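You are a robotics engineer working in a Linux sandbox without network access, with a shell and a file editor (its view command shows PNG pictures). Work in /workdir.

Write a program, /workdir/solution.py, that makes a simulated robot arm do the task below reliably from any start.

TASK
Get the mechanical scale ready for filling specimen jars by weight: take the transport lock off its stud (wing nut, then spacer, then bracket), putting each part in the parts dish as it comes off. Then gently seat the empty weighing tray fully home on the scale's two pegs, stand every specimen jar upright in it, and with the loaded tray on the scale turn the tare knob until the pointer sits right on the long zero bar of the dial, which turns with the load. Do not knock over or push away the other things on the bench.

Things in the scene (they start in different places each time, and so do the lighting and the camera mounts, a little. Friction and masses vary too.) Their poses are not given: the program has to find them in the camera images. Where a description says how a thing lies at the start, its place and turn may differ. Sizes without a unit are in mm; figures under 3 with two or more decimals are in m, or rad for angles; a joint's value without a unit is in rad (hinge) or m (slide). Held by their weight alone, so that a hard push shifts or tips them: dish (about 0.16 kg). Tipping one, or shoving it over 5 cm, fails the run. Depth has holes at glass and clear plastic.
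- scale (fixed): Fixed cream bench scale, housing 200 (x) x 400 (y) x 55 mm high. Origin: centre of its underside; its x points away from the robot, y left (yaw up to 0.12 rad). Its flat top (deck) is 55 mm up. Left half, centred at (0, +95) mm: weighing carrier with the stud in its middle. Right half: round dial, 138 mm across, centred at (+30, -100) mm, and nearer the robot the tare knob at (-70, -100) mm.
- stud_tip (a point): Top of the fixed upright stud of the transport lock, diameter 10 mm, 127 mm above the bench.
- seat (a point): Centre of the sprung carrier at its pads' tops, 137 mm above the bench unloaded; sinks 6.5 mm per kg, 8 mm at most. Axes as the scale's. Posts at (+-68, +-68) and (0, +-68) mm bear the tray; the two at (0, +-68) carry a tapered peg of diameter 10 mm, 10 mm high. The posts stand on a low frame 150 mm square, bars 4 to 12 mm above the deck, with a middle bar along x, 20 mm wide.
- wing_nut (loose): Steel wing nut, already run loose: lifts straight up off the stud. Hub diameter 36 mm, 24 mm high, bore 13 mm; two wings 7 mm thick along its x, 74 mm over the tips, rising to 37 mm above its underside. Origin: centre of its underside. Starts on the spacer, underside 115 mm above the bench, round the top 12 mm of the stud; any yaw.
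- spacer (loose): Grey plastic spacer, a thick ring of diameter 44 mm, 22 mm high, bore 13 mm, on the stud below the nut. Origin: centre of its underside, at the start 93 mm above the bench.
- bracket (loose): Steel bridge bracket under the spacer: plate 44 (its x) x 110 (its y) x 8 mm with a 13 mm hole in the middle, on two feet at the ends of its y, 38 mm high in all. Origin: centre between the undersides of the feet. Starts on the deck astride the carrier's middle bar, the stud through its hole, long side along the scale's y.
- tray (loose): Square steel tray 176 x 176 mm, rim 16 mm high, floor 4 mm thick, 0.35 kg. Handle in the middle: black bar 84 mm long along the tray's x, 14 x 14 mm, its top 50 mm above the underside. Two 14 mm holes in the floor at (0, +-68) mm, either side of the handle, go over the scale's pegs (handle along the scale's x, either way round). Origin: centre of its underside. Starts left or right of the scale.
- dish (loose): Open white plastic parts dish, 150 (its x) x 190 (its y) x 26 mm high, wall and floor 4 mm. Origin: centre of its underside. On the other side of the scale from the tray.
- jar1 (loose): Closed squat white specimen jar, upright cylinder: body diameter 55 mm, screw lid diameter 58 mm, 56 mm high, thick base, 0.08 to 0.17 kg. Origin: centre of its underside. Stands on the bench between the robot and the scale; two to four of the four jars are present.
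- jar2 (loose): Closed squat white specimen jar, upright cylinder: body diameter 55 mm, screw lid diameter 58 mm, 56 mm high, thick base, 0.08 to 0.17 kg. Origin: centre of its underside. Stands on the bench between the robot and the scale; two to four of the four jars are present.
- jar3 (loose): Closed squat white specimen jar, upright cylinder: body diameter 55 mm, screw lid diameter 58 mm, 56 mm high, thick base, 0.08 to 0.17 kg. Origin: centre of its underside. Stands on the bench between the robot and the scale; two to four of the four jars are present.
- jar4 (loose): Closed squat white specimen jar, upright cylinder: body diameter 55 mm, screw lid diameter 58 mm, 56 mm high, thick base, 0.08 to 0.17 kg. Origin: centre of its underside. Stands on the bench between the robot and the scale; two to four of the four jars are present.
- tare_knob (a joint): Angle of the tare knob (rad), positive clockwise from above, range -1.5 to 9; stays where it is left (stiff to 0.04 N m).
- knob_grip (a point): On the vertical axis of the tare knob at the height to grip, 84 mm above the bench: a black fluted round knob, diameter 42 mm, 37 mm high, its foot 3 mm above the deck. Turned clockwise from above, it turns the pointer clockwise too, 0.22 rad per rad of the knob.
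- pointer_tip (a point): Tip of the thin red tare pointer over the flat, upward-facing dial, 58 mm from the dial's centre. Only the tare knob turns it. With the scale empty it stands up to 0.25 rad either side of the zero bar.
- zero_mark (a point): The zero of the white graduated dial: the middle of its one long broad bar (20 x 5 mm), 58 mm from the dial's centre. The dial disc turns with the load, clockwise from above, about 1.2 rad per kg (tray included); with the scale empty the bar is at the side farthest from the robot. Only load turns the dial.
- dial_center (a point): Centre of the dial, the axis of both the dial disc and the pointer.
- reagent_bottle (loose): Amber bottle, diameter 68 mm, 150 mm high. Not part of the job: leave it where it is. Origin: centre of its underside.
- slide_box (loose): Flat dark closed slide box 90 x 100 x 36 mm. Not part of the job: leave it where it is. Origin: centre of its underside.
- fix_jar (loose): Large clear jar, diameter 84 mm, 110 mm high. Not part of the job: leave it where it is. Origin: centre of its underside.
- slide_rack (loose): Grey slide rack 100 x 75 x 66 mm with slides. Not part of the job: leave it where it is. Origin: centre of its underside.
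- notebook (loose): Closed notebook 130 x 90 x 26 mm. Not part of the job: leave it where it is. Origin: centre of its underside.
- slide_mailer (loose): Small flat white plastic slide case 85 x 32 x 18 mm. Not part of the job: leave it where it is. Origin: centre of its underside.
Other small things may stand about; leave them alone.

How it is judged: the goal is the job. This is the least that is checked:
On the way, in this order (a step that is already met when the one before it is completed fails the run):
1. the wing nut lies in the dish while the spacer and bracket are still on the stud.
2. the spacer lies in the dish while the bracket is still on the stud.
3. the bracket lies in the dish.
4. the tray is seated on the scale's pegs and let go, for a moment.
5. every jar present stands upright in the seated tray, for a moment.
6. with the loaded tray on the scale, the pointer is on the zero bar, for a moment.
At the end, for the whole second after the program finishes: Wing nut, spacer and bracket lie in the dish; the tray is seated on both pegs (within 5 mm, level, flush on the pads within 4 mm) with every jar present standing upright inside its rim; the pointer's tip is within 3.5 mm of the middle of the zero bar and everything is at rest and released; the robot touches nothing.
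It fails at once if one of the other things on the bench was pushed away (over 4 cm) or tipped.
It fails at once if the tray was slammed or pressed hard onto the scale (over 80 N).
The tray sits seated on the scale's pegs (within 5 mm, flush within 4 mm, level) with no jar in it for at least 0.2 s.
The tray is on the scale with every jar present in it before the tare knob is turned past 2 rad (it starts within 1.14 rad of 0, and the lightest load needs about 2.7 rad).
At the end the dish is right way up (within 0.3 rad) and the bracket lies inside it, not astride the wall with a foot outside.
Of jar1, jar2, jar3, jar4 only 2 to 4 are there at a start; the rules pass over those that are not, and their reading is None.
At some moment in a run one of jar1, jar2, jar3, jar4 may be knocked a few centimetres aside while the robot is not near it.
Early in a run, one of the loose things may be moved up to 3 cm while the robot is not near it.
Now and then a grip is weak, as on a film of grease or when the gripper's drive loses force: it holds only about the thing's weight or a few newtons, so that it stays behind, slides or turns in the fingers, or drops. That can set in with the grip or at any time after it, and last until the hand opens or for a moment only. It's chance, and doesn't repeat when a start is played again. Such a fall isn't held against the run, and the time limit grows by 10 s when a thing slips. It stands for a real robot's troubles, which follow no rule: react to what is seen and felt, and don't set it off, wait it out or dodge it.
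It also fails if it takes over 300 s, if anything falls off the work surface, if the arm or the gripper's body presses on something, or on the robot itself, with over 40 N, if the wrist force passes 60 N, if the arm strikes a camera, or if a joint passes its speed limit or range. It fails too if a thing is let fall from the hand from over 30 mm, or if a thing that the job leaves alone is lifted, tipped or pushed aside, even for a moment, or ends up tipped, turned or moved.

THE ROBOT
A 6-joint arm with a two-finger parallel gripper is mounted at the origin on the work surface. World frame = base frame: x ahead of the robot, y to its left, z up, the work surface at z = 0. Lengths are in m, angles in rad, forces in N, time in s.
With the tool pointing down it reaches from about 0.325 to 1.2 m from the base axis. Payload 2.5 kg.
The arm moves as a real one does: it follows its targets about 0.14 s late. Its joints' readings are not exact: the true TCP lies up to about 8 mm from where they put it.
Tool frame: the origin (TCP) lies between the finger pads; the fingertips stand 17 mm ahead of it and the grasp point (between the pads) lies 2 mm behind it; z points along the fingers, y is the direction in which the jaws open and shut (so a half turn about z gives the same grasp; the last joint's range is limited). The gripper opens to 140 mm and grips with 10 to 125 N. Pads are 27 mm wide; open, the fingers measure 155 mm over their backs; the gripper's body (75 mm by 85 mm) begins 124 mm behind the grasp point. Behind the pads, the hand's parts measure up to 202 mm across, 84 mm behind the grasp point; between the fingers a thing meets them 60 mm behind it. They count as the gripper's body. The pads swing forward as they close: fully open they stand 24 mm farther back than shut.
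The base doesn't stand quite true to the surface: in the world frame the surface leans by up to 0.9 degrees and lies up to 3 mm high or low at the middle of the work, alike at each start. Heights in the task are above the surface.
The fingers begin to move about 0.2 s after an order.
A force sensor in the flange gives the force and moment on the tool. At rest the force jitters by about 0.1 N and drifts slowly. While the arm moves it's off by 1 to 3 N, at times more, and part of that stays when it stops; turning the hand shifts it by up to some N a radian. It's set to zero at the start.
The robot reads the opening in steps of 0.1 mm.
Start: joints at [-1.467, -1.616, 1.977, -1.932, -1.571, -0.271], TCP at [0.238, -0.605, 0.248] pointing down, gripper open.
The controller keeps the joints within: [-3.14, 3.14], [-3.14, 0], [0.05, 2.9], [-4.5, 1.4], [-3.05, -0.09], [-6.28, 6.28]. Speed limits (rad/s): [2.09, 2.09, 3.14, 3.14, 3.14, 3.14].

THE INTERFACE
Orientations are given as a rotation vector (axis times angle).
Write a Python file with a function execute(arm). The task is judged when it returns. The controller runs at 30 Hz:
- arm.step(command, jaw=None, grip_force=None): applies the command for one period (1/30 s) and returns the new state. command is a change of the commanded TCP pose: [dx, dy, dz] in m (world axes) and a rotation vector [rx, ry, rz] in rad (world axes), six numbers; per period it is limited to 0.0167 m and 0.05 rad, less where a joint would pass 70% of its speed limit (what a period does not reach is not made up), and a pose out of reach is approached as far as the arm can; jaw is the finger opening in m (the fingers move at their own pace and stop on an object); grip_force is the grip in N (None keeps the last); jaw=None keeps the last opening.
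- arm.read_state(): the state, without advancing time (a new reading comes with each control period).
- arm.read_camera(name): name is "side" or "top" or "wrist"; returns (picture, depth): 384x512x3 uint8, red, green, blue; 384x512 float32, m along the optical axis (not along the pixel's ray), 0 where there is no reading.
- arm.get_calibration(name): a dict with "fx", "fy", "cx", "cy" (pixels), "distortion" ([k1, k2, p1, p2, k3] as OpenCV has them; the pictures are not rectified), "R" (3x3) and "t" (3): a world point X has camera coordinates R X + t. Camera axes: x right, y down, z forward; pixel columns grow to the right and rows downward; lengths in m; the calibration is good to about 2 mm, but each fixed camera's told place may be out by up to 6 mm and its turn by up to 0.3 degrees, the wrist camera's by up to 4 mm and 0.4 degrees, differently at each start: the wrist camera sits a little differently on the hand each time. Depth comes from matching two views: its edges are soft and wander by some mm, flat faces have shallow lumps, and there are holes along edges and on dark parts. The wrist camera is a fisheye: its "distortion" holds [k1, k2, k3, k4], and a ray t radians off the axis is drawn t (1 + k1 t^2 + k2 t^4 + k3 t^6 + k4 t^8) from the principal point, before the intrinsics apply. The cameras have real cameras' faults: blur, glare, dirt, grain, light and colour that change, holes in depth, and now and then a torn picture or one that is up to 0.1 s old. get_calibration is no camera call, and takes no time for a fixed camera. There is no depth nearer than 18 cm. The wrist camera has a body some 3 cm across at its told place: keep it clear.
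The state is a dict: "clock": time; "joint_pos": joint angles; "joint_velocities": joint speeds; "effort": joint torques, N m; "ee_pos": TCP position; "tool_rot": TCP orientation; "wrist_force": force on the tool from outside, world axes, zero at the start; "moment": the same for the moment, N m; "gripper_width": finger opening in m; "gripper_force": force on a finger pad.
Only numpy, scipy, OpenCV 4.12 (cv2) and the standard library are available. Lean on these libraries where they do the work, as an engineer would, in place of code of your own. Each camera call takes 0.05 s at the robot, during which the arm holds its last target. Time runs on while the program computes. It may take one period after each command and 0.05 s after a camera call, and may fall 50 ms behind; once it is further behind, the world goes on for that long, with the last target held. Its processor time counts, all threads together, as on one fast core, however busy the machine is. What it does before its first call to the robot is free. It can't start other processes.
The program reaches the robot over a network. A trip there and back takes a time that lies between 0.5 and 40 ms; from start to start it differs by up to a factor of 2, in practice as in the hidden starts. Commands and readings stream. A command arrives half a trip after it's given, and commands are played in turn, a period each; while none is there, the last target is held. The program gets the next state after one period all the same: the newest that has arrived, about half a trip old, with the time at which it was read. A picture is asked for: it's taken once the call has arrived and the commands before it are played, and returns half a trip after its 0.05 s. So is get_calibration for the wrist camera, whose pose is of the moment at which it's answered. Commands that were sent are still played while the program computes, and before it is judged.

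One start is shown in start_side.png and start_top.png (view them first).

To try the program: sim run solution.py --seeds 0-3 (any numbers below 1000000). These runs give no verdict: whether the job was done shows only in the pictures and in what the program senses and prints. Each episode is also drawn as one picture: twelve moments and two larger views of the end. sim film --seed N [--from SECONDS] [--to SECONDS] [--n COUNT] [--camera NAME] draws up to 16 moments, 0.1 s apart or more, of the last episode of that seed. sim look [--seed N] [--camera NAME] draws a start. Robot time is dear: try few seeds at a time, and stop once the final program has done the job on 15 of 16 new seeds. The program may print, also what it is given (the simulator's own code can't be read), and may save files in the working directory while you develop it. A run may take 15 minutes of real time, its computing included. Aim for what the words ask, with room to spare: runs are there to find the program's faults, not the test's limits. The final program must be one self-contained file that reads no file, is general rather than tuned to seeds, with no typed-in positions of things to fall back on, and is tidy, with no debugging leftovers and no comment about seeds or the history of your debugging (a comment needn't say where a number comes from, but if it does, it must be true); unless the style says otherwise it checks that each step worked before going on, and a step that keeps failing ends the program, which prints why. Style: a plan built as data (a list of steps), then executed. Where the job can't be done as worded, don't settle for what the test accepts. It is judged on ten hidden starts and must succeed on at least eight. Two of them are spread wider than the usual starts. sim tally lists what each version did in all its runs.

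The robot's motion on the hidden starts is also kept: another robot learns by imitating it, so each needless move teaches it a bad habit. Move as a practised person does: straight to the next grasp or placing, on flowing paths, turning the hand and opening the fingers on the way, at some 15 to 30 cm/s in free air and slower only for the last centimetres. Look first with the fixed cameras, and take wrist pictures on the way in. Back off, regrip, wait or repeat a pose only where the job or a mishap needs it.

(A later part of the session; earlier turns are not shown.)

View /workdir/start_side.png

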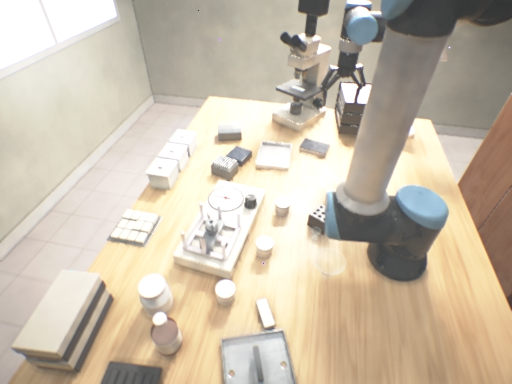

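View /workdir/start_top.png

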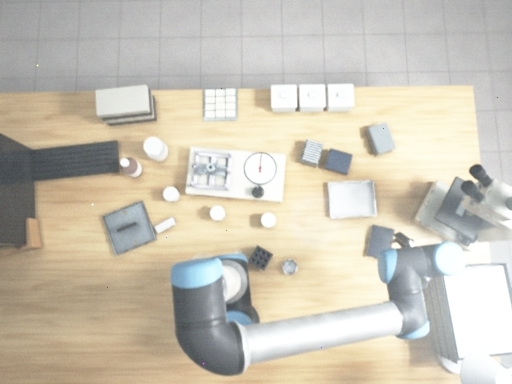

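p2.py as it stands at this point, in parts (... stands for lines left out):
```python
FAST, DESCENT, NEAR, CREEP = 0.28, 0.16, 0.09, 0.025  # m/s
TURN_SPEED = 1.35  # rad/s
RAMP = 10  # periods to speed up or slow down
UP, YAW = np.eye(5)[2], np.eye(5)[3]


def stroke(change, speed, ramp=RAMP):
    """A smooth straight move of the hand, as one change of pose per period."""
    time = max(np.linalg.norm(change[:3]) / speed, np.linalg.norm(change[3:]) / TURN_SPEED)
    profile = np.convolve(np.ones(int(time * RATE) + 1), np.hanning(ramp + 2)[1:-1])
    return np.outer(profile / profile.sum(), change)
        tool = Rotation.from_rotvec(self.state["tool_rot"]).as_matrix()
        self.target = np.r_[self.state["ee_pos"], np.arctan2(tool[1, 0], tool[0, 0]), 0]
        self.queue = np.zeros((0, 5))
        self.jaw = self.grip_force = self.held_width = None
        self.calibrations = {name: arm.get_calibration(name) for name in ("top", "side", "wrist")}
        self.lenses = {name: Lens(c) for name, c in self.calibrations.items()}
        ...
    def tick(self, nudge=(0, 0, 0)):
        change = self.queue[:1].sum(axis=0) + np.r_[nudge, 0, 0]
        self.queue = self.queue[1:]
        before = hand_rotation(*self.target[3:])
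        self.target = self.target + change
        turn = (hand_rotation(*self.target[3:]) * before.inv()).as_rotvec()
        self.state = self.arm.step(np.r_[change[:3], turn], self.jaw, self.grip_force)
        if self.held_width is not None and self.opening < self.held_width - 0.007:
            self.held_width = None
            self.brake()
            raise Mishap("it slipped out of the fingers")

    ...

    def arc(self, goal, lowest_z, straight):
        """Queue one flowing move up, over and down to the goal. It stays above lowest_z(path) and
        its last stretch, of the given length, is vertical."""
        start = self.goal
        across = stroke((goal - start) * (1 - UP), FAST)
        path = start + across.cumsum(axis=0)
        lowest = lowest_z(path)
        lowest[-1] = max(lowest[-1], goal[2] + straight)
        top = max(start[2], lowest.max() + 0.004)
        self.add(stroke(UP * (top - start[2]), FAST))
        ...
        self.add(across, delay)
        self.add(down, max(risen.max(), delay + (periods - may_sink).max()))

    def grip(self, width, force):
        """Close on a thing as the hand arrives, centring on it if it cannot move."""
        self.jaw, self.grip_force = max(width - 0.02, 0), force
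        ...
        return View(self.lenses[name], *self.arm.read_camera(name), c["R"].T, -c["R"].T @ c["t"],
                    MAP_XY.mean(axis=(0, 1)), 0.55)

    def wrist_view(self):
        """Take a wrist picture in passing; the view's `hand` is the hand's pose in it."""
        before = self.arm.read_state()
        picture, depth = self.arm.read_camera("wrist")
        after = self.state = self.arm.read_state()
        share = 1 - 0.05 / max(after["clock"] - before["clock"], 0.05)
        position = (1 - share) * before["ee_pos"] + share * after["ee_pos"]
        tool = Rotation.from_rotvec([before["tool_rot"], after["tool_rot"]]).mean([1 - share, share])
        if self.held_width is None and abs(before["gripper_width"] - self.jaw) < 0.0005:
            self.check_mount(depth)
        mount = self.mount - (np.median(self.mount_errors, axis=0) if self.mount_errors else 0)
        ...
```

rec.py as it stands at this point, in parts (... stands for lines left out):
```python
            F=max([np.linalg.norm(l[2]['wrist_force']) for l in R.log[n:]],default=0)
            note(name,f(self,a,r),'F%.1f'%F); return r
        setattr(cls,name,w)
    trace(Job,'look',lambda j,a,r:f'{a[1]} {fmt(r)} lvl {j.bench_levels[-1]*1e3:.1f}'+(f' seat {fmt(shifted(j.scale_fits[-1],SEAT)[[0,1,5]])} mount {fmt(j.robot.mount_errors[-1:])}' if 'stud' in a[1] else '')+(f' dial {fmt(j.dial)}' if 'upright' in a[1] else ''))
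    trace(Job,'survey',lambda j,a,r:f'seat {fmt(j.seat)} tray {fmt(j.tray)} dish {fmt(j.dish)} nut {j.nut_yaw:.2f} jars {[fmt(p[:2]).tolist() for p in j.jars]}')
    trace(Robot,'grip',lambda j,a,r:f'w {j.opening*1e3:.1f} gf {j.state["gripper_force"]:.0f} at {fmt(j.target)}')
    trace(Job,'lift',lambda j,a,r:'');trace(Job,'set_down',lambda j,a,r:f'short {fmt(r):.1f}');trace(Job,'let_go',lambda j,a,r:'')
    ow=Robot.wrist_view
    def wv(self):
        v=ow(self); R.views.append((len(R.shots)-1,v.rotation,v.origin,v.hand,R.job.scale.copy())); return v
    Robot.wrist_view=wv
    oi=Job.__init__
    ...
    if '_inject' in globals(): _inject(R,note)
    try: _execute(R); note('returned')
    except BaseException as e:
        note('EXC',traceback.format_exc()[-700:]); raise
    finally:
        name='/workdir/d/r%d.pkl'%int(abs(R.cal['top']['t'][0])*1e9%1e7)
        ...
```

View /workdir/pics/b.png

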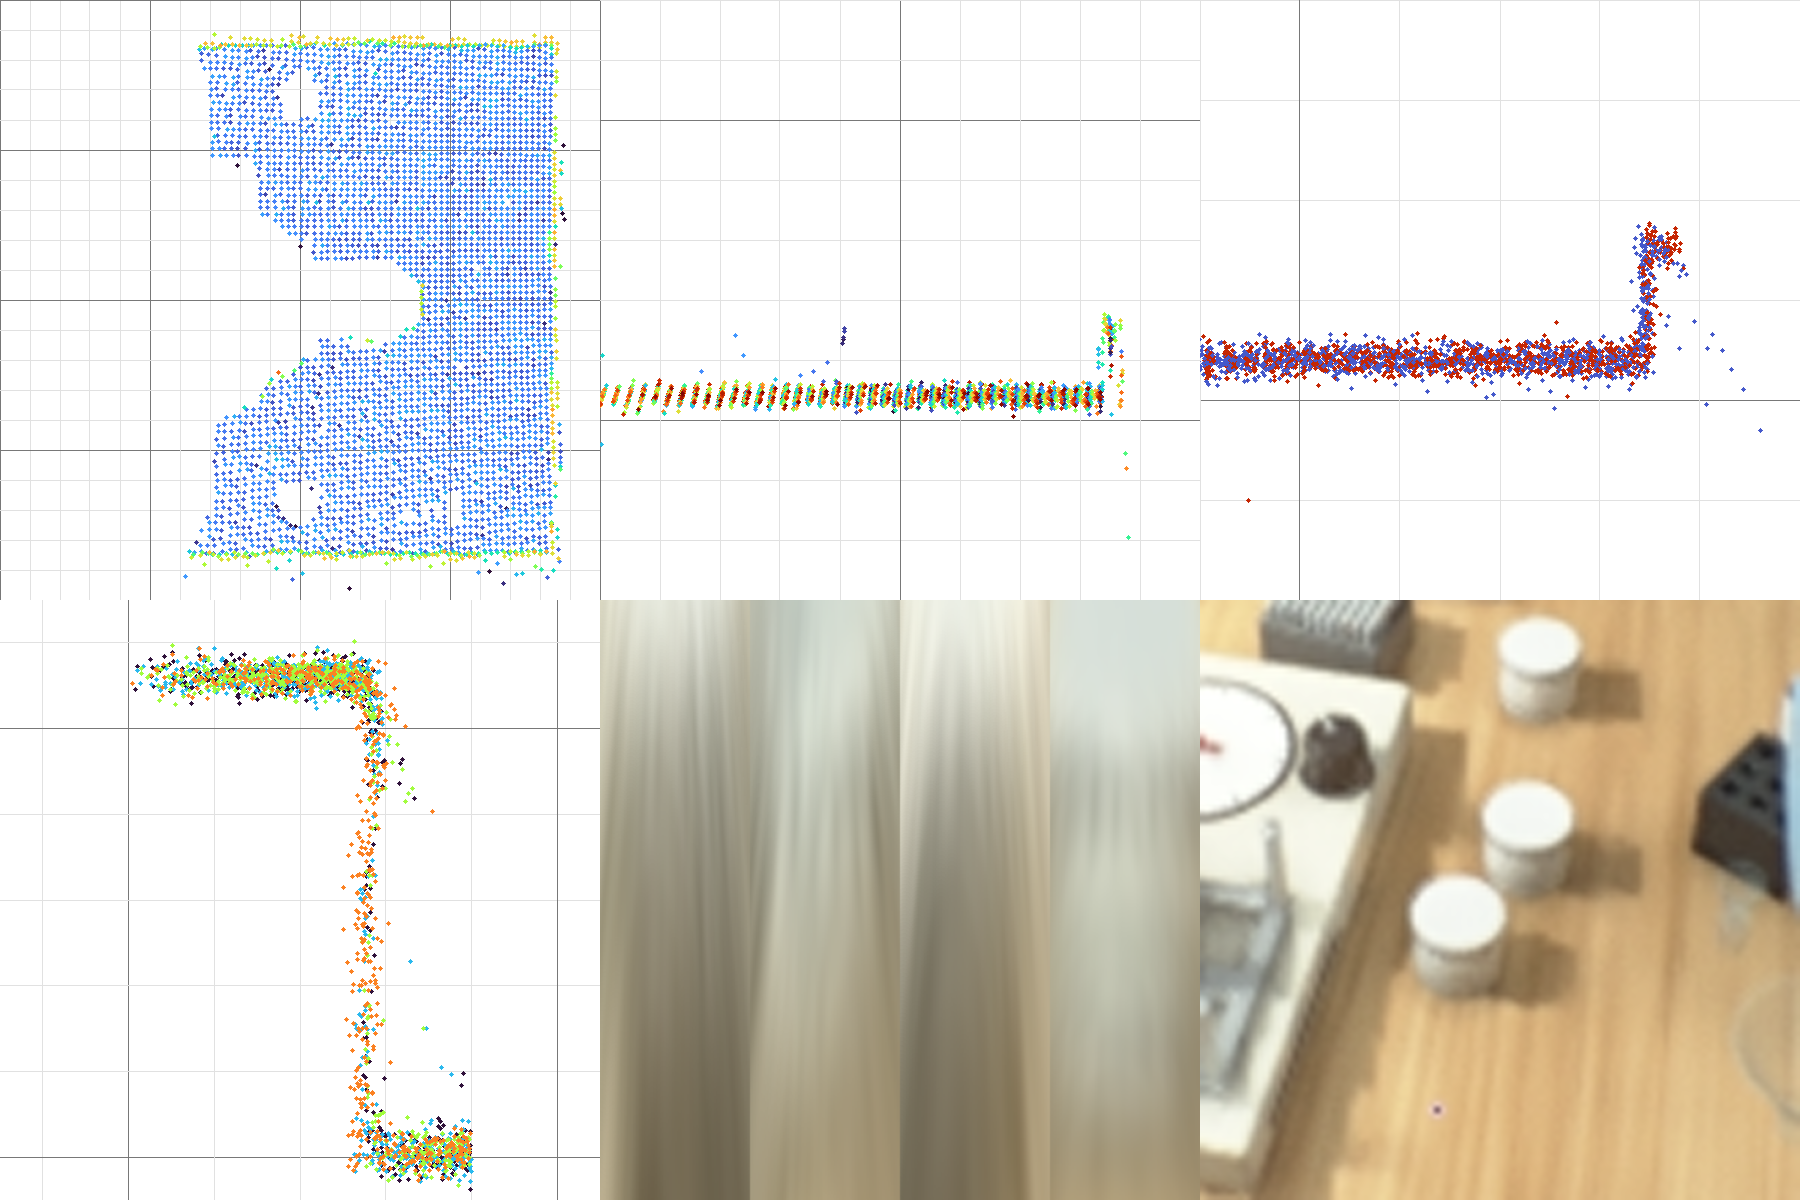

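```bash
cd /workdir; python3 - <<'E'
import re
def sub(t,a,b):
    assert t.count(a)==1,(t.count(a),a); return t.replace(a,b)
def between(t,a,b,new):
    i=t.index(a);j=t.index(b,i);return t[:i]+new+t[j:]
t=open('p1.py').read()
t=between(t,'Lengths are in m','import cv2','''The fixed cameras give the layout. Wrist pictures, taken on the way in and out, refine each grasp,
show how the thing sits in the fingers and check each placing.

Lengths are in m, except in the shape tables (mm). Heights are above the bench. A thing's pose is
[x, y, height, rotation vector], so the last entry of an upright thing's pose is its yaw. The hand's
pose is [x, y, z, yaw, tilt]; tilt turns it about the line between the pads.
"""
from collections import namedtuple
from dataclasses import dataclass
from functools import partial

''')
t=between(t,'def axes(pose)','def lean','''def axes(pose):
    return Rotation.from_rotvec(pose[3:]).as_matrix()


def to_local(pose, points):
    return (points - pose[:3]) @ axes(pose)


def from_local(pose, points):
    return points @ axes(pose).T + pose[:3]


def shifted(pose, offset):
    """The pose moved by an offset along its own axes."""
    return np.r_[from_local(pose, offset), pose[3:]]


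def composed(frame, pose):
    return np.r_[from_local(frame, pose[:3]), Rotation.from_matrix(axes(frame) @ axes(pose)).as_rotvec()]


def relative(frame, pose):
    return np.r_[to_local(frame, pose[:3]), Rotation.from_matrix(axes(frame).T @ axes(pose)).as_rotvec()]


def heading(pose, axis=0):
    x, y, _ = axes(pose)[:, axis]
    return np.arctan2(y, x)


''')
t=between(t,'def hand_rotation','def fingertip_reach','''def tool_frame(hand):
    return np.r_[hand[:3], Rotation.from_euler("xyz", [np.pi, hand[4], hand[3]]).as_rotvec()]


def along_and_across(offsets, yaws):
    """Horizontal offsets (rows) split along and across each of the directions (columns)."""
    return offsets[:, :2] @ [np.cos(yaws), np.sin(yaws)], offsets[:, :2] @ [-np.sin(yaws), np.cos(yaws)]


''')
t=sub(t,"CELL + MAP_CORNER\n","CELL + MAP_CORNER\nMAP_MIDDLE = MAP_XY.mean(axis=(0, 1))\n")
t=between(t,'def height_map','    seen = heights','''def disc(radius):
    return cv2.getStructuringElement(cv2.MORPH_ELLIPSE, (2 * round(radius / CELL) + 1,) * 2)


def pile(heights, points):
    """Raise a height map to the points, in place."""
    np.maximum.at(heights.reshape(-1), np.ravel_multi_index(cell_of(points), MAP_SIZE),
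                  points[:, 2].astype(heights.dtype))
    return heights


def height_map(points):
    """Highest point per cell with small gaps filled, NaN where nothing was seen."""
    heights = pile(np.full(MAP_SIZE, -1, np.float32), points)
''')
t=sub(t,'''class Shape:''','''def blobs(points, near):
    """Middles of the patches that the points cover, nearest first."""
    covered = (pile(np.zeros(MAP_SIZE), points) > 0).astype(np.uint8)
    covered = cv2.morphologyEx(covered, cv2.MORPH_CLOSE, disc(0.008))
    covered = cv2.morphologyEx(covered, cv2.MORPH_OPEN, np.ones((2, 2)))
    _, _, stats, middles = cv2.connectedComponentsWithStats(covered)
    middles = middles[1:][stats[1:, cv2.CC_STAT_AREA] > 24, ::-1] * CELL + MAP_CORNER
    return sorted(middles, key=partial(gap, near))


def room_map(blocked):
    """Distance from each cell to the nearest blocked one."""
    return cv2.distanceTransform((~blocked).astype(np.uint8), cv2.DIST_L2, 5) * CELL


# ---------------------------------------------------------------- shapes

class Shape:''')
t=sub(t,'''        self.tops = ndimage.maximum_filter(self.tops, 3)
''','''        self.tops = ndimage.maximum_filter(self.tops, 3)
        self.middle = np.array([0, 0, self.height / 2])
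        skin = np.argwhere(np.abs(self.field) < 0.6 * MM)
        self.skin = (skin[np.unique(skin // 3, axis=0, return_index=True)[1]] + self.corner) * MM
''')
t=between(t,'    def distance(self','    def match(self','''    def distance(self, pose, points):
        index = to_local(pose, points) / MM - self.corner
        inside = np.clip(index, 0, np.array(self.field.shape) - 1)
        beyond = np.abs(index - inside).sum(axis=1) * MM
        return ndimage.map_coordinates(self.field, inside.T, float, order=1) + beyond

    def render(self, yaw, xy):
        """Heights of the thing standing upright at the origin."""
        index = xy @ axes(upright(0, 0, 0, yaw))[:2, :2] / MM - self.corner[:2]
        return ndimage.map_coordinates(self.tops, np.moveaxis(index, -1, 0), np.float32, order=0)

''')
t=sub(t,"self.render(upright(0, 0, 0, yaw), offsets)","self.render(yaw, offsets)")
t=sub(t,"        patch = np.clip(np.nan_to_num","        seen = np.isfinite(patch).astype(np.float32)\n        patch = np.clip(np.nan_to_num")
t=between(t,"            # The added share","        best, turn","""            shown = energy if seen.all() else cv2.matchTemplate(seen, model ** 2 * band, cv2.TM_CCORR)
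            # The floors keep faint noise and mostly hidden places from scoring well.
            spread = np.maximum(square - mean ** 2, 0) + 0.1 * energy
            scores.append(product / np.sqrt(np.maximum(shown, 0.3 * energy) * spread))
""")
t=between(t,"        change = least_squares(residuals","def open_box",'''        change = np.zeros(len(free))
        for softness in (6, 1.5) if within > 0.01 else (1.5,):
            change = least_squares(residuals, change, loss="cauchy", f_scale=softness, x_scale=softness,
                                   xtol=3e-3, ftol=1e-4, max_nfev=15).x
        pose = guess + change @ units
        return pose, int((np.abs(self.distance(pose, points)) < 0.003).sum())

    def find(self, view, guess, reach, turns=(0,), least=0.4):
        """Pose of the thing standing upright near a guess, or None."""
        points = view.points[view.points[:, 2] < guess[2] + self.height + 0.01]
        found = self.match(height_map(points), guess, reach, guess[5] + np.array(turns))
        found = [(score - 2 * gap(pose, guess), pose) for score, pose in found if score > least]
        if not found:
            return None
        pose, count = self.fit(points[points[:, 2] > guess[2] + 0.009], max(found, key=lambda f: f[0])[1])
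        return pose if count > 80 else None

    def fit_tumbled(self, points, heights):
        """The pose, any way up, that explains the points best, as (score, pose). It loses score
        where the height map shows empty space in its place."""
        middle = np.percentile(points[:, :2], (3, 97), axis=0).mean(axis=0)
        top = np.percentile(points[:, 2], 97)
        points = points[::len(points) // 600 + 1]
        results = []
        for roll, pitch, yaws in self.rests:
            for yaw in yaws:
                turn = Rotation.from_euler("xyz", [roll, pitch, yaw], degrees=True)
                origin = np.r_[middle - turn.apply(self.middle)[:2], top - turn.apply(self.skin)[:, 2].max()]
                pose, _ = self.fit(points, np.r_[origin, turn.as_rotvec()], range(6), within=0.05)
                body = from_local(pose, self.skin)
                tops = pile(np.zeros(MAP_SIZE), body)
                missing = np.sum(tops - heights > 0.01, where=tops > 0) / max(np.sum(tops > 0), 1)
                explained = np.exp(-(self.distance(pose, points) / 0.003) ** 2).mean()
                results.append((explained - missing - 0.3 * (body[:, 2].min() < -0.005), pose))
        return max(results, key=lambda result: result[0])


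''')
t=sub(t,'''kept as a signed distance field."""

    def __init__(self, *solids):
''','''kept as a signed distance field. Its rests are the ways it can
    lie after a fall, as (roll, pitch, yaws) in degrees."""

    def __init__(self, *solids, rests=()):
        self.rests = rests
''')
t=between(t,"NUT = Shape","KNOB_BODY",'''HALF_TURN, FULL_TURN = range(0, 180, 45), range(0, 360, 45)
NUT = Shape((0, 0, 0, 24, 36), (25, 0, 14, 37, 24, 7), (-25, 0, 14, 37, 24, 7),
            rests=[(0, 0, HALF_TURN), (180, 0, HALF_TURN), (90, 0, FULL_TURN)])
SPACER = Shape((0, 0, 0, 22, 44), rests=[(0, 0, [0]), (90, 0, HALF_TURN)])
BRACKET = Shape((0, 0, 30, 38, 44, 110), (0, 51, 0, 38, 44, 8), (0, -51, 0, 38, 44, 8),
                rests=[(0, 0, HALF_TURN), (180, 0, HALF_TURN), (0, 90, FULL_TURN), (90, 0, FULL_TURN[::2])])
TRAY = Shape(*open_box(176, 176, 16, 3), (0, 0, 36, 50, 84, 14), rests=[(0, 0, range(0, 180, 30))])
DISH = Shape(*open_box(150, 190, 26, 4))
JAR = Shape((0, 0, 0, 56, 55), (0, 0, 43, 56, 58), rests=[(0, 0, [0]), (90, 0, FULL_TURN)])
''')
t=sub(t,'''    def points(self, depth):
''','''    def without_edges(self, depth):
        """Blank the readings that trail off the edges of things."""
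        jump = cv2.dilate(depth, None) - cv2.erode(np.where(depth > 0, depth, np.inf), None)
        return np.where(jump < 7 * depth / self.matrix[0, 0], depth, 0)

    def points(self, depth):
''')
open('p1.py','w').write(t)

t=open('p2.py').read()
t=sub(t,"UP, YAW = np.eye(5)[2], np.eye(5)[3]","UP, YAW, TILT = np.eye(5)[2:]\nLAST_JOINT_LIMIT = 6.2")
t=sub(t,"np.linalg.norm(change[3:]) / TURN_SPEED","np.hypot(change[3], 1.8 * change[4]) / TURN_SPEED")
t=sub(t,"self.jaw = self.grip_force = self.held_width = None","self.jaw, self.grip_force, self.gripping = self.opening, None, False")
t=between(t,"        before = hand_rotation","            self.brake()",'''        before = Rotation.from_rotvec(tool_frame(self.target)[3:])
        self.target = self.target + change
        turn = Rotation.from_rotvec(tool_frame(self.target)[3:]) * before.inv()
        self.state = self.arm.step(np.r_[change[:3], turn.as_rotvec()], self.jaw, self.grip_force)
        if self.gripping and self.opening < self.jaw + 0.003:
            self.gripping = False
''')
t=sub(t,"goal[2] + straight)","goal[2] + min(straight, gap(start, goal)))")
t=sub(t,"its last stretch, of the given length, is vertical","its last stretch, of up to the given length, is vertical")
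t=between(t,"    def grip(self","    def wrist_view",'''    def grip(self, width, force, meanwhile=None):
        """Close on a thing as the hand arrives, centring on it if it cannot move. The fingers take
        a moment to start, which leaves time for meanwhile()."""
        self.jaw, self.grip_force = max(width - 0.025, 0), force
        free = self.state["wrist_force"]
        openings = [self.opening] * 3
        for period in range(2 * RATE):
            self.tick(self.give_way(self.state["wrist_force"] - free))
            if meanwhile and period == 3:
                meanwhile()
            openings.append(self.opening)
            if openings[0] - openings[-1] > 0.003 and openings[-3] - openings[-1] < 0.0003:
                break
        if abs(self.opening - width) > 0.012:
            raise Mishap(f"the fingers closed to {self.opening / MM:.0f} mm, not {width / MM:.0f} mm")
        self.gripping = True

    def release(self, opening, meanwhile=None):
        """Open the fingers as the hand comes to rest."""
        self.gripping = False
        self.jaw = min(opening, 0.14)
        self.add(np.zeros((4, 5)))
        self.play_by_touch(8)
        if meanwhile:
            meanwhile()
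        for _ in range(RATE):
            self.tick()
            if self.opening > self.jaw - 0.01:
                break

    def fixed_view(self, name, edges=True):
        lens, c = self.lenses[name], self.calibrations[name]
        picture, depth = self.arm.read_camera(name)
        depth = depth if edges else lens.without_edges(depth)
        return View(lens, picture, depth, c["R"].T, -c["R"].T @ c["t"], MAP_MIDDLE, 0.55)

''')
t=sub(t,'share = 1 - 0.05 / max(after["clock"] - before["clock"], 0.05)','share = 1 - PICTURE_AGE / max(after["clock"] - before["clock"], PICTURE_AGE)')
t=sub(t,"LAST_JOINT_LIMIT = 6.2","LAST_JOINT_LIMIT = 6.2\nPICTURE_AGE = 0.056  # s from a picture to the state that comes with it")
t=sub(t,"self.held_width is None and abs","not self.gripping and abs")
open('p2.py','w').write(t)
E
cat > p3.py <<'E'


# ---------------------------------------------------------------- what is known of the bench

@dataclass(eq=False)
class Thing:
    name: str
    shape: Shape
    pose: np.ndarray
    astray: bool = False  # it may be elsewhere, and any way up
    handled: bool = False
    placed: bool = False

    @property
    def body(self):
        return from_local(self.pose, self.shape.skin)

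    @property
    def middle(self):
        return from_local(self.pose, self.shape.middle)


# start: height of the underside on the stud; grip: height of the TCP above the underside;
# width: between the pads; spot: where it goes in the dish.
Part = namedtuple("Part", "name shape start grip width spot")
LOCK = (Part("wing nut", NUT, 0.115, 0.022, 0.036, (-0.028, 0.040)),
        Part("spacer", SPACER, 0.093, 0.022, 0.044, (-0.025, -0.048)),
        Part("bracket", BRACKET, 0.055, 0.036, 0.044, (0.027, 0.0)))
SLOTS = np.array([[1, 1], [1, -1], [-1, 1], [-1, -1]]) * 0.046  # for jars in the tray, far row first


class Bench:
    def __init__(self, robot):
        """Survey the bench with the fixed cameras."""
        self.robot = robot
        views, heights = self.overview(("top", "top", "side"))
        middle = upright(*MAP_MIDDLE)

        def best(name, shape, heights, reach, yaws, least, plausible=lambda pose: True):
            for score, pose in shape.match(heights, middle, reach, yaws):
                if score > least and plausible(pose):
                    return Thing(name, shape, pose)
            raise Mishap(f"the {name} is not to be seen")

        def side_of_scale(pose):
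            """1 or -1 for a hollow thing to the left or right of the scale, otherwise 0."""
            x, y, _ = to_local(self.scale.pose, pose[:3])
            hollow = np.median(heights[gap(MAP_XY, pose) < 0.06]) < 0.014
            return np.sign(y) * (hollow and x < 0.08 and abs(y) > 0.15 and gap(pose, (0, 0)) > 0.33)

        self.scale = best("scale", SCALE, heights, 0.3, np.linspace(-0.2, 0.2, 9), 0.6)
        self.scale.pose = SCALE.fit(views[-1].above(0.02), self.scale.pose, (0, 1, 5), within=0.01)[0]
        self.scale_fits = []
        yaws = np.linspace(-np.pi / 2, np.pi / 2, 24, endpoint=False)
        self.tray = best("tray", TRAY, heights, 0.62, yaws, 0.6, side_of_scale)
        low = np.where(cv2.dilate(heights, disc(0.008)) < 0.04, heights, 0)
        self.dish = best("dish", DISH, low, 0.62, yaws, 0.3,
                         lambda pose: side_of_scale(pose) == -side_of_scale(self.tray.pose))
        self.jars = [Thing("jar", JAR, pose) for _, pose in self.standing_jars(heights, 0)[:len(SLOTS)]]
        if len(self.jars) < 2:
            raise Mishap("fewer than two jars are to be seen")
        self.parts = {part: Thing(part.name, part.shape, self.pose_on_stud(part, views[-1])) for part in LOCK}
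        self.clutter = np.zeros(MAP_SIZE)
        known = cv2.dilate(self.obstacles(), disc(0.016)) > 0
        self.clutter = np.where(known, 0, ndimage.median_filter(heights, 3))

    @property
    def seat(self):
        return shifted(self.scale.pose, SEAT)

    @property
    def waiting_jars(self):
        return [jar for jar in self.jars if not jar.placed]

    def others(self, thing):
        things = [self.scale, self.tray, self.dish, *self.parts.values(), *self.jars]
        return [other for other in things if other is not thing]

    def obstacles(self, without=None):
        return pile(self.clutter.copy(), np.vstack([thing.body for thing in self.others(without)]))

    def overview(self, cameras=("top", "side")):
        """Views of the fixed cameras and their joint height map; the side camera's is cleaner."""
        views = [self.robot.fixed_view(name) for name in cameras]
        maps = np.array([height_map(view.points) for view in views])
        weights = np.isfinite(maps) * np.reshape([3 if name == "side" else 1 for name in cameras], (-1, 1, 1))
        return views, np.nansum(maps * weights, axis=0) / np.maximum(weights.sum(axis=0), 1)

    def standing_jars(self, heights, floor):
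        """(score, pose) of the jars on the bench, or in the tray if the floor is raised."""
        centre = self.seat if floor else shifted(self.scale.pose, [-0.2, 0, 0])
        jars = []
        for score, pose in JAR.match(heights, upright(*centre[:2], floor), 0.07 if floor else 0.5):
            if score > 0.66 and to_local(self.scale.pose, pose[:3])[0] < 0.07:
                distance = gap(MAP_XY, pose)
                if (abs(np.median(heights[distance < 0.02]) - floor - JAR.height) < 0.01
                        and np.percentile(heights[distance < 0.035], 92) < floor + 0.08):
                    jars.append((score, pose))
        return jars

    def track_jars(self):
        """Follow jars that were knocked aside, and add any that the survey missed."""
        _, heights = self.overview()
        loaded = [jar for jar in self.jars if jar.placed]
        for jars, floor in [(self.waiting_jars, 0)] + [(loaded, self.tray.pose[2] + FLOOR)] * bool(loaded):
            seen = self.standing_jars(heights, floor)
            gone = [jar for jar in jars if (jar.placed or not jar.handled)
                    and all(gap(pose, jar.pose) > 0.015 for _, pose in seen)]
            for score, pose in seen:
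                if any(gap(pose, jar.pose) < 0.03 for jar in jars if jar not in gone):
                    continue
                jar = min(gone, key=lambda jar: gap(pose, jar.pose), default=None)
                if jar and gap(pose, jar.pose) < 0.12:
                    jar.pose = pose
                    gone.remove(jar)
                elif not floor and score > 0.8 and len(self.jars) < len(SLOTS):
                    self.jars.append(Thing("jar", JAR, pose))
                    self.clutter[gap(MAP_XY, pose) < 0.045] = 0

    def pose_on_stud(self, part, view):
        wings = wing_direction(view.points, self.seat) if part.shape is NUT else None
        return upright(*self.seat[:2], part.start, self.seat[5] if wings is None else wings)

    # Each of these takes a wrist view and gives a pose, or None if the view does not show it.

    def find_on_stud(self, part, view):
        guess = self.scale.pose if self.scale_fits else SCALE.find(view, self.scale.pose, 0.03)
        if guess is None:
            return None
        pose, count = SCALE.fit(view.above(0.008), guess)
        if count < 800 or gap(pose, guess) > 0.006:
            return None
        self.scale_fits.append(upright(*pose[:2], 0, pose[5]))
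        self.scale.pose = np.median(self.scale_fits, axis=0)
        expected = self.pose_on_stud(part, view)
        pose, count = part.shape.fit(view.above(part.start + part.grip - 0.008), expected)
        return expected if count > 50 and abs(pose[2] - expected[2]) < 0.004 else None

    @staticmethod
    def find_jar(guess, reach, view):
        pose = JAR.find(view, guess, reach, least=0.65)
        if pose is None:
            return None
        lid = view.points[gap(view.points, pose) < 0.024, 2] - pose[2] - JAR.height
        return upright(*pose[:3]) if np.mean(np.abs(lid) < 0.004) > 0.85 else None

    def find_seated_tray(self, view):
        pose, count = TRAY.fit(view.above(SEAT[2] - 0.012), shifted(self.seat, [0, 0, -TRAY_SINK]), range(6))
        return pose if count > 500 and self.is_seated(pose) else None

    def find_in_dish(self, thing, view):
        pose, count = thing.shape.fit(view.above(0.009), thing.pose, range(6))
        return pose if count > 60 and self.is_in_dish(thing.shape, pose) else None

    def find_stray(self, thing, view):
        points, heights = self.unexplained(view, thing, 0.005), height_map(view.points)
        for middle in blobs(points, thing.middle)[:3]:
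            near = points[gap(points, middle) < thing.shape.radius + 0.015]
            if len(near) > 30:
                score, pose = thing.shape.fit_tumbled(near, heights)
                if score > 0.5:
                    return pose
        return None

    def unexplained(self, view, thing, margin):
        """The points that belong to nothing known, the thing itself left aside."""
        points = view.above(margin + 0.001)
        clutter = cv2.dilate(np.where(self.clutter > 0.012, self.clutter + 0.012, 0), disc(0.016))
        distance = gap(points, (0, 0))
        points = points[(points[:, 2] > clutter[cell_of(points)]) & (distance > 0.28) & (distance < 0.95)]
        for other in self.others(thing):
            slack = 0 if other is self.scale or other.placed or other in self.parts.values() else 0.004
            points = points[other.shape.distance(other.pose, points) > margin + slack]
        return points

    def is_seated(self, pose):
        seat = self.seat
        return (gap(pose, seat) < 0.005 and pose[2] < seat[2] + 0.002 and lean(pose) < 0.03
                and abs(wrap(heading(pose) - seat[5], np.pi)) < 0.08)

    def is_in_dish(self, shape, pose):
        body = to_local(self.dish.pose, from_local(pose, shape.skin))
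        return (np.abs(body[:, :2]) < DISH.skin[:, :2].max(axis=0)).all() and body[:, 2].min() < 0.02


# ---------------------------------------------------------------- grasps

Grasp = namedtuple("Grasp", "place yaw width")
ACROSS = -np.pi / 2  # hand yaw with the jaws along x and the camera to the right
SPARE = 0.024  # by which the fingers open wider than the thing on the way in
JAR_GRIP, JAR_WIDTH = 0.038, 0.058
JAR_BODY_WIDTH = 0.0553  # fingers that close further than this hold an upside-down jar's body
TRAY_GRIP, HANDLE_WIDTH = 0.041, 0.014
RIGHTING_TILT = -1.05  # brings a lying jar well past the point where it tips onto its base


def hand_room(heights, place, opening, yaws):
    """For each yaw, the sideways room between the open hand at a place and the things round it."""
    near = gap(MAP_XY, place) < 0.13
    x, y = np.abs(along_and_across(MAP_XY[near] - place[:2], yaws))
    room = np.full(len(yaws), 0.1)
    for bottom, half_x, half_y in ((-fingertip_reach(opening - SPARE) - 0.003, 0.014, opening / 2 + 0.008),
                                   (0.04, 0.02, opening / 2 + 0.033),
                                   (0.07, 0.02, max(opening / 2 + 0.04, 0.075)),
                                   (0.115, 0.043, 0.043)):
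        high = heights[near] > place[2] + bottom
        room = np.minimum(room, np.maximum(x[high] - half_x, y[high] - half_y).min(axis=0, initial=0.1))
    return room


def stud_grasp(part, thing, yaw):
    along = thing.pose[5] if part.shape is NUT else thing.pose[5] + ACROSS
    return Grasp(thing.pose[:3] + [0, 0, part.grip], nearest_turn(along, yaw), part.width)


def handle_grasp(tray, yaw):
    return Grasp(from_local(tray.pose, [0, 0, TRAY_GRIP]), nearest_turn(heading(tray.pose), yaw), HANDLE_WIDTH)


def jar_grasp(bench, jar, yaw):
    place = from_local(jar.pose, [0, 0, JAR_GRIP])
    yaws = yaw + np.linspace(-np.pi / 2, np.pi / 2, 25)
    room = hand_room(bench.obstacles(jar), place, JAR_WIDTH + SPARE, yaws)
    return Grasp(place, yaws[np.argmax(np.minimum(room, 0.014) - 0.004 * np.abs(yaws - yaw))], JAR_WIDTH)


def stray_grasp(bench, thing, yaw):
    """Pinch a thing lying any way up across its middle, where it is narrow and the fingers have room."""
    body, middle, heights = thing.body, thing.middle, bench.obstacles(thing)
    yaws = yaw + np.linspace(-np.pi / 2, np.pi / 2, 24, endpoint=False)
    options = []
    for depth in (0.04, 0.018):
        tips = max(body[:, 2].max() - depth, body[:, 2].min() + 0.007, 0.007)
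        x, y = along_and_across(body[body[:, 2] > tips + 0.005] - middle, yaws)
        between = np.ma.masked_where(np.abs(x) > 0.0135, y)
        low, high = between.min(axis=0).filled(-1), between.max(axis=0).filled(1)
        widths = high - low
        square = widths < ndimage.minimum_filter1d(widths, 5, mode="wrap") + 0.001
        for k in np.flatnonzero(square & (widths < 0.12)):
            aside = (low[k] + high[k]) / 2 * np.array([-np.sin(yaws[k]), np.cos(yaws[k])])
            place = np.r_[middle[:2] + aside, tips + fingertip_reach(widths[k])]
            room = hand_room(heights, place, widths[k] + SPARE, yaws[k:k + 1])[0]
            score = min(room, 0.006) - 0.03 * widths[k] - 0.002 * abs(yaws[k] - yaw) - 0.1 * tips
            options.append((score, Grasp(place, yaws[k], widths[k])))
    if not options:
        raise Mishap(f"the {thing.name} lies so that it cannot be gripped")
    return max(options, key=lambda option: option[0])[1]


def righting_spot(bench, jar):
    """A free place and a hand yaw at which the hand can lean far over, away from the robot's middle."""
    heights = bench.obstacles(jar)[::2, ::2]
    xy, heights = MAP_XY[::2, ::2][heights > 0.012], heights[heights > 0.012]
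    options = []
    for place in np.mgrid[0.38:0.53:0.02, -0.2:0.31:0.02].reshape(2, -1).T:
        yaw = ACROSS if place[1] > 0.1 else -ACROSS
        ahead, aside = along_and_across(xy - place, yaw)
        high = heights > -0.55 * ahead - 0.03
        room = np.max([np.abs(aside) - 0.085, ahead - 0.06, -ahead - 0.42], axis=0)[high].min()
        options.append((min(room, 0.02) - 0.02 * gap(place, jar.pose), np.r_[place, 0], yaw))
    return max(options, key=lambda option: option[0])[1:]


# ---------------------------------------------------------------- the job

HEADROOM = 0.024
RELEASE = 0.014  # by which the fingers open to let go


class Job:
    """The steps of the job. Each checks its result, raises Mishap if it failed, and can be rerun."""

    def __init__(self, arm):
        self.robot = Robot(arm)
        self.bench = self.view = None
        self.levels = []  # z of the bench under the hand, in each wrist picture on the way in
        self.held = self.hold = self.held_up = None  # thing, its pose in the tool frame, its own up
        self.approach_opening = self.robot.opening

    # ------------------------------------------------------------ looking

    def look(self, find, what, leave=RAMP - 1, on_way_in=True):
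        """Take a wrist picture near the end of the queued move and return what find() makes of it;
        if nothing, take more. A stale picture on the way in shows the bench at the wrong level."""
        expected = [np.median(self.levels) + MM] if self.levels else []
        for remaining in (leave, max(leave - 3, 0), 0, 0, 0):
            self.robot.play(remaining)
            view = self.view = self.robot.wrist_view()
            level = view.bench_z(view.hand)
            if not on_way_in or any(abs(level - other) < 0.0035 for other in expected):
                found = find(view)
                if found is not None:
                    self.levels += [level] * on_way_in
                    return found
            expected.append(level)
            self.robot.tick()
        raise Mishap(f"the wrist camera does not show {what}")

    def check(self, find, what):
        """Look on the way out."""
        return self.look(find, what, leave=5, on_way_in=False)

    def search(self, thing):
        """Find a thing that is astray: where it was lost, or where the fixed cameras show something new."""
        robot, bench = self.robot, self.bench
        place, tried = thing.middle, []
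        while place is not None and len(tried) < 4:
            tried.append(place)
            yaw = robot.goal[3]
            # Standing back keeps the fingers from hiding the place.
            lookout = place[:2] - 0.06 * np.array([np.cos(yaw), np.sin(yaw)])
            lookout *= max(1, 0.36 / np.linalg.norm(lookout))
            self.travel(self.at([*lookout, 0.24, yaw, 0]), 0.07, 0.017, straight=0)
            robot.jaw = 0.1
            robot.add(np.zeros((6, 5)), len(robot.queue))
            robot.play()
            thing.pose = upright(*place[:2])
            pose = bench.find_stray(thing, robot.wrist_view())
            if pose is not None:
                thing.pose = pose
                return True
            points = np.vstack([bench.unexplained(robot.fixed_view(name, edges=False), thing, margin)
                                for name, margin in (("side", 0.012), ("top", 0.02))])
            place = next((new for new in blobs(points, tried[0]) if all(gap(new, old) > 0.05 for old in tried)), None)
        return False

    def relocate(self, thing):
        if thing.astray and not self.search(thing):
            self.robot.then(YAW * (np.pi if self.robot.goal[3] < ACROSS else -np.pi), FAST)
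            raise Mishap(f"the {thing.name} is nowhere to be seen")

    # ------------------------------------------------------------ moving

    def at(self, hand):
        """A hand pose with its height above the bench turned into the robot's z."""
        return np.array(hand) + UP * (self.levels[-1] if self.levels else 0)

    def travel(self, goal, radius, hang, straight=0.048):
        """Queue a move on which a load of this radius, hanging so far below the TCP, clears all."""
        heights = cv2.dilate(self.bench.obstacles(self.held), None)[::2, ::2]
        tall = heights > 0.02
        lowest = self.at(UP * (hang + HEADROOM))[2]

        def lowest_z(path):
            under = cdist(path[:, :2], MAP_XY[::2, ::2][tall]) < radius
            return lowest + (under * heights[tall]).max(axis=1)

        self.robot.arc(goal, lowest_z, straight)

    def reach_over(self, grasp, top):
        """Head for just above a thing's top, setting the fingers on the way."""
        self.robot.jaw = self.approach_opening = np.clip(grasp.width + SPARE, 0.046, 0.14)
        self.travel(self.at([*grasp.place[:2], top + 0.038, grasp.yaw, 0]), self.robot.jaw / 2 + 0.018, 0.017)

    def lower(self, hand):
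        """Queue the last stretch down; if the hand is well off line it lines up first."""
        change = self.at(hand) - self.robot.goal
        sideways = stroke(change * (1 - UP), DESCENT)
        off_line = gap(change, (0, 0)) > 0.012 or np.abs(change[3:]).max() > 0.2
        self.robot.add(sideways)
        self.robot.add(stroke(change * UP, NEAR), len(sideways) - RAMP // 2 if off_line else 0)

    def take(self, grasp, force, meanwhile=None):
        self.lower([*grasp.place, grasp.yaw, 0])
        if not self.robot.play_by_touch(8, leave=3):
            raise Mishap("the fingers met something on the way down")
        self.robot.grip(grasp.width, force, meanwhile)

    def pick(self, thing, find, plan_grasp, yaw, force=20, meanwhile=None):
        """Reach for a thing, find it again on the way in, grip it and start to lift it."""
        grasp = plan_grasp(thing, yaw)
        self.reach_over(grasp, thing.body[:, 2].max())
        try:
            if thing.astray:
                thing.pose = self.look(partial(self.bench.find_stray, thing), f"the {thing.name}", leave=0)
            else:
                thing.pose = self.look(find, f"the {thing.name}")
        except Mishap:
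            thing.astray = True
            raise
        grasp = plan_grasp(thing, grasp.yaw)
        thing.handled = True
        self.take(grasp, force, meanwhile)
        self.held, self.held_up = thing, axes(thing.pose)[2] if lean(thing.pose) > 0.6 else np.eye(3)[2]
        self.hold = relative(tool_frame([*grasp.place, grasp.yaw, 0]), thing.pose)
        on_carrier = gap(thing.pose, self.bench.seat) < 0.1
        self.robot.then(UP * max(0.025, on_carrier * (SEAT[2] - thing.body[:, 2].min())), DESCENT)
        self.robot.play(RAMP - 1)

    def resting(self, place, yaw, tilt=None):
        """Hand pose that rests the held thing on a place, by default tilted so that it is level."""
        shape = self.held.shape
        if tilt is None:
            up = axes(self.hold) @ self.held_up
            tilt = np.clip(np.arctan2(-up[0], -up[2]), -0.6, 0.6)
            tilt *= abs(tilt) * shape.radius > 0.002
        pose = composed(tool_frame([0, 0, 0, yaw, tilt]), self.hold)
        foot = np.r_[from_local(pose, shape.middle)[:2], from_local(pose, shape.skin)[:, 2].min()]
        return np.r_[place[:3] - foot, yaw, tilt]

    def carry_over(self, place, yaw, above, tilt=None):
        hand = self.resting(place, yaw, tilt)
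        self.travel(self.at(hand + UP * above), max(self.held.shape.radius * 1.2, 0.048), hand[2] - place[2])

    def measure_hold(self, view):
        """See how the thing sits in the fingers now, as it may have slid or turned."""
        tool, shape = tool_frame(view.hand), self.held.shape
        points = view.points[shape.distance(composed(tool, self.hold), view.points) < 0.02]
        fits = []
        for turn in (0, -0.5, 0.5, -1.1, 1.1):
            guess = composed(tool, composed(np.array([0, 0, 0, 0, turn, 0]), self.hold))
            fits.append(shape.fit(view.points, guess, range(6), within=0.016))
            if fits[0][1] > max(0.7 * len(points), 60):
                break
        pose, count = max(fits, key=lambda fit: fit[1])
        seen = count > max(0.5 * len(points), 40)
        if seen:
            self.hold = relative(tool, pose)
        return seen

    def free_spot(self, container, preferred, yaw):
        """The first preferred spot in a container with room for the held thing and the fingers,
        or else the roomiest one."""
        heights = self.bench.obstacles(self.held) - container.pose[2] - FLOOR
        hand = self.resting(np.zeros(3), yaw)
        body = from_local(composed(tool_frame(hand), self.hold), self.held.shape.skin[::5])
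        back = (self.robot.opening + RELEASE) / 2 + 0.006
        fingers = from_local(tool_frame(hand), [[x, y, 0] for x in (-0.013, 0, 0.013) for y in (-back, back)])
        grid = np.mgrid[-0.064:0.065:CELL, -0.064:0.065:CELL].reshape(2, -1).T
        rooms = ((room_map(heights > 0.004), body), (room_map(heights > hand[2] - 0.018), fingers))
        for spots in (np.array(preferred), grid):
            spots = np.c_[spots, np.full(len(spots), FLOOR)]
            places = from_local(container.pose, spots)[:, None]
            room = np.minimum(*(free[cell_of(places + points)].min(axis=0) for free, points in rooms))
            if len(spots) == len(preferred) and room.max() > 0:
                return spots[np.argmax(room > 0)]
        return spots[np.argmax(room - 0.01 * gap(spots, preferred[0]))]

    def set_down(self, hand, slow=0.006, limit=5):
        """Lower what is held, the last of the way slowly; return how far short it was stopped."""
        self.lower(hand + UP * slow)
        self.robot.then(-UP * slow, CREEP)
        self.robot.play_by_touch(limit, leave=2)
        return self.robot.goal[2] - self.at(hand)[2]

    def let_go(self, rise, spare=RELEASE):
        """Release the held thing and start upward. It counts as astray until it is seen again."""
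        robot, thing = self.robot, self.held
        thing.pose = composed(tool_frame(robot.goal - self.at(np.zeros(5))), self.hold)
        thing.astray, self.held = True, None
        robot.release(robot.opening + spare, self.bench.track_jars)
        robot.then(UP * rise, FAST)

    def recover(self):
        """After a mishap: come to rest, note where a lost thing fell, and free the empty fingers."""
        robot = self.robot
        self.view = None
        if not robot.gripping:
            if self.held and gap(robot.state["ee_pos"], self.held.middle) > 0.015:
                self.held.pose, self.held.astray = upright(*robot.state["ee_pos"][:2]), True
            self.held = None
            robot.release(max(self.approach_opening, robot.jaw))

    # ------------------------------------------------------------ steps

    def survey(self):
        self.bench = Bench(self.robot)

    def stow(self, part):
        """Move one part of the lock to the dish."""
        bench, robot = self.bench, self.robot
        thing, dish = bench.parts[part], bench.dish
        if not self.held:
            self.relocate(thing)
            if thing.astray and bench.is_in_dish(thing.shape, thing.pose):
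                thing.placed = True
                return
            plan_grasp = partial(stray_grasp, bench) if thing.astray else partial(stud_grasp, part)
            self.pick(thing, partial(bench.find_on_stud, part), plan_grasp, robot.goal[3])
        # The part's longer side goes along the dish.
        length, width, _ = np.ptp(from_local(self.hold, thing.shape.skin), axis=0)
        turn = ACROSS if length > width - 0.01 else 0
        yaw = nearest_turn(dish.pose[5] + turn, (ACROSS + robot.goal[3]) / 2)
        spot = self.free_spot(dish, [part.spot], yaw)
        self.carry_over(shifted(dish.pose, spot), yaw, 0.048)
        seen = self.look(lambda view: DISH.find(view, dish.pose, 0.06, (-0.12, 0, 0.12)), "the dish")
        dish.pose = upright(*seen[:2], 0, seen[5])
        slow = 0.005 if self.measure_hold(self.view) else 0.02
        self.set_down(self.resting(shifted(dish.pose, spot), nearest_turn(seen[5] + turn, yaw)) + UP * MM, slow)
        self.let_go(0.09)
        thing.pose = self.check(partial(bench.find_in_dish, thing), f"the {part.name} in the dish")
        thing.placed = True

    def seat_tray(self):
        bench, robot = self.bench, self.robot
        tray, seat = bench.tray, shifted(bench.seat, [0, 0, -TRAY_SINK])
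        if not self.held:
            self.relocate(tray)
            if bench.is_seated(tray.pose):
                tray.pose, tray.placed = seat, True
                return
            self.pick(tray, lambda view: TRAY.find(view, tray.pose, 0.06, (-0.12, 0, 0.12)), handle_grasp,
                      ACROSS, force=40)
        yaw = nearest_turn(seat[5], robot.goal[3])
        self.carry_over(seat, yaw, 0.03)
        self.look(lambda view: self.measure_hold(view) or None, "the tray in the hand")
        yaw -= wrap(heading(composed(tool_frame(np.zeros(5)), self.hold)), np.pi)
        if self.set_down(self.resting(seat, yaw), slow=0.014, limit=6.5) > 0.003:
            raise Mishap("the tray did not go over the pegs")
        self.let_go(0.07)
        robot.jaw = 0.06
        seen = self.check(bench.find_seated_tray, "the tray flush on its pegs")
        tray.pose, tray.placed = upright(*seen[:2], seat[2], seat[5]), True

    def load_jar(self):
        """Stand the next jar in the tray."""
        bench = self.bench
        if not bench.waiting_jars:
            return
        jar = min(bench.waiting_jars, key=lambda jar: (not jar.handled, gap(jar.pose, bench.seat)))
        if not self.held and not self.fetch_jar(jar):
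            bench.jars.remove(jar)
            return
        yaw = bench.seat[5] + ACROSS
        place = shifted(bench.tray.pose, self.free_spot(bench.tray, SLOTS, yaw))
        self.carry_over(place, yaw, 0.03)
        seen = self.look(self.measure_hold, "the tray")
        self.set_down(self.resting(place, yaw), 0.005 if seen else 0.02)
        self.let_go(0.075)
        jar.pose = self.check(partial(bench.find_jar, place, 0.02), "the jar upright in the tray")
        jar.placed = True
        bench.tray.pose[2] -= JAR_SINK

    def fetch_jar(self, jar):
        """Get a jar into the hand, lid up. False if the fixed cameras were wrong and there is none."""
        bench, robot = self.bench, self.robot
        if jar.astray and not jar.handled:
            if not self.search(jar):
                return False
        else:
            self.relocate(jar)
        find = partial(bench.find_jar, jar.pose, 0.08)
        if lean(jar.pose) > 0.6:
            # With the camera on the lid's side, the tilt that raises the lid raises the camera too.
            self.pick(jar, find, partial(stray_grasp, bench), nearest_turn(heading(jar.pose, 2), ACROSS, 2 * np.pi))
        else:
            self.pick(jar, find, partial(jar_grasp, bench), (robot.goal[3] + ACROSS) / 2, meanwhile=bench.track_jars)
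            if robot.opening > JAR_BODY_WIDTH:
                return True
        place, yaw = righting_spot(bench, jar)
        by_its_ends = abs(axes(self.hold)[1, 2]) > 0.7
        tilt = 0 if by_its_ends else RIGHTING_TILT
        self.carry_over(place, yaw, 0.05, tilt=0)
        self.look(self.measure_hold, "the bench")
        self.set_down(self.resting(place, yaw, tilt) + UP * 0.002, slow=0.008)
        self.let_go(0.08, SPARE)
        robot.then(UP * 0.06 - TILT * tilt, FAST)
        robot.play()
        raise Mishap("the jar was not lid up and had to be turned on the bench")

    def load_missed_jars(self):
        while self.bench.waiting_jars:
            self.load_jar()

    def tare(self):
        """Turn the knob in one go. The hand starts wound back, to end with its camera over the dial."""
        robot, scale = self.robot, self.bench.scale.pose
        knob, top = from_local(scale, KNOB), DIAL[2] + KNOB_BODY.height
        width = 2 * KNOB_BODY.radius

        def turn_needed(view):
            reading = read_dial(view, scale)
            return reading and (reading[0] - reading[1]) / POINTER_GEAR

        turn = self.view and turn_needed(self.view)
        end_yaw = scale[5] - 2 * np.pi + 0.3
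        if turn is None:
            self.reach_over(Grasp(knob, nearest_turn(end_yaw, robot.goal[3], 2 * np.pi), width), top)
            turn = self.look(turn_needed, "the dial", leave=0)
        if abs(turn) > TARE_TOLERANCE:
            self.reach_over(Grasp(knob, end_yaw + max(turn, 0), width), top)
            knob[:2] = self.look(lambda view: KNOB_BODY.find(view, upright(*knob[:2], DIAL[2]), 0.015), "the knob")[:2]
            self.take(Grasp(knob, robot.goal[3], width), force=15)
            for _ in range(3):
                robot.then(-YAW * turn, FAST)
                robot.add(np.zeros((3, 5)), len(robot.queue))
                robot.play_by_touch(15)
                made, turn = turn, self.look(turn_needed, "the dial", leave=0, on_way_in=False)
                if abs(turn) < TARE_TOLERANCE:
                    break
                if abs(turn) > 0.7 * abs(made) or robot.state["joint_pos"][5] + turn > LAST_JOINT_LIMIT:
                    raise Mishap("the knob slipped in the fingers")
            robot.release(robot.opening + RELEASE)
            robot.then(UP * 0.06, DESCENT)
            if abs(self.check(turn_needed, "the dial")) > 1.5 * TARE_TOLERANCE:
                raise Mishap("the pointer is not on the zero bar")
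        robot.play()


# ---------------------------------------------------------------- the plan

Step = namedtuple("Step", "name action arguments tries")
SURVEY = Step("survey the bench", Job.survey, (), 3)


def make_plan(bench):
    return [
        *(Step(f"put the {part.name} in the dish", Job.stow, (part,), 5) for part in LOCK),
        Step("seat the tray on the pegs", Job.seat_tray, (), 5),
        *(Step(f"stand jar {n + 1} in the tray", Job.load_jar, (), 7) for n in range(len(bench.jars))),
        Step("load any jar that is still on the bench", Job.load_missed_jars, (), 7),
        Step("turn the pointer onto the zero bar", Job.tare, (), 5),
    ]


def perform(job, step):
    for attempt in range(1, step.tries + 1):
        try:
            step.action(job, *step.arguments)
            return True
        except Mishap as mishap:
            print(f"{step.name}, try {attempt}: {mishap}")
            job.recover()
    print(f"Stopping: could not {step.name} in {step.tries} tries.")
    return False


def execute(arm):
    cv2.setNumThreads(1)
    job = Job(arm)
    if perform(job, SURVEY) and all(perform(job, step) for step in make_plan(job.bench)):
        print(f"The scale is unlocked, loaded with {len(job.bench.jars)} jars and tared.")
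E
python3 - <<'E'
t=open('p1.py').read()
t=t.replace("POINTER_GEAR = 0.22\n","TRAY_SINK, JAR_SINK = 0.0023, 0.0008  # of the carrier under the tray and under a middling jar\nPOINTER_GEAR = 0.22\nTARE_TOLERANCE = 0.11  # rad of the knob: 1.4 mm at the pointer's tip\n")
open('p1.py','w').write(t)
t=open('rec.py').read()
i=t.index("    trace(Job,'look'");j=t.index("    trace(Robot,'grip'")
t=t[:i]+'''    trace(Job,'look',lambda j,a,r:f'{a[1]} {fmt(r)} lvl {j.view.bench_z(j.view.hand)*1e3:.1f} pics {len(R.views)}')
    trace(Job,'survey',lambda j,a,r:f'seat {fmt(j.bench.seat)} tray {fmt(j.bench.tray.pose)} dish {fmt(j.bench.dish.pose)} jars {[fmt(p.pose[:2]).round().tolist() for p in j.bench.jars]}')
    trace(Job,'measure_hold',lambda j,a,r:f'{r} {fmt(j.hold[:3])} up {fmt(axes(j.hold)@j.held_up)}')
    trace(Job,'free_spot',lambda j,a,r:fmt(r))
    trace(Job,'take',lambda j,a,r:f'{fmt(a[0].place)} {a[0].yaw:.2f} {a[0].width:.3f}')
    trace(Shape,'fit_tumbled',lambda j,a,r:f'MISHAP n {len(a[0])} {r[0]:.2f} {fmt(r[1])} lean {lean(r[1]):.2f}')
    trace(Bench,'track_jars',lambda j,a,r:[fmt(p.pose[:3]).round().tolist() for p in j.jars])
'''+t[j:]
t=t.replace("trace(Job,'lift',lambda j,a,r:'');","").replace("R.job.scale.copy()","R.job.bench.scale.pose.copy()").replace("note('EXC',traceback.format_exc()[-700:])","note('EXC')")
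open('rec.py','w').write(t)
E
./go.sh 9
```

```text

seed 9: stopped at 68.38 s: the program stopped with an error, or used up its computing time (68.38 s, 0.44 s of it while the program computed)
  peaks : {'wrist_N': 13.78, 'joint_speed': 0.55}
    Traceback (most recent call last):
      File "/workdir/dev.py", line 1259, in execute
    OSError: [Errno 27] File too large
    The scale is unlocked, loaded with 4 jars and tared.
seed 9 drawn, picture: /workdir/pics/film_24_9.png
1 run
```

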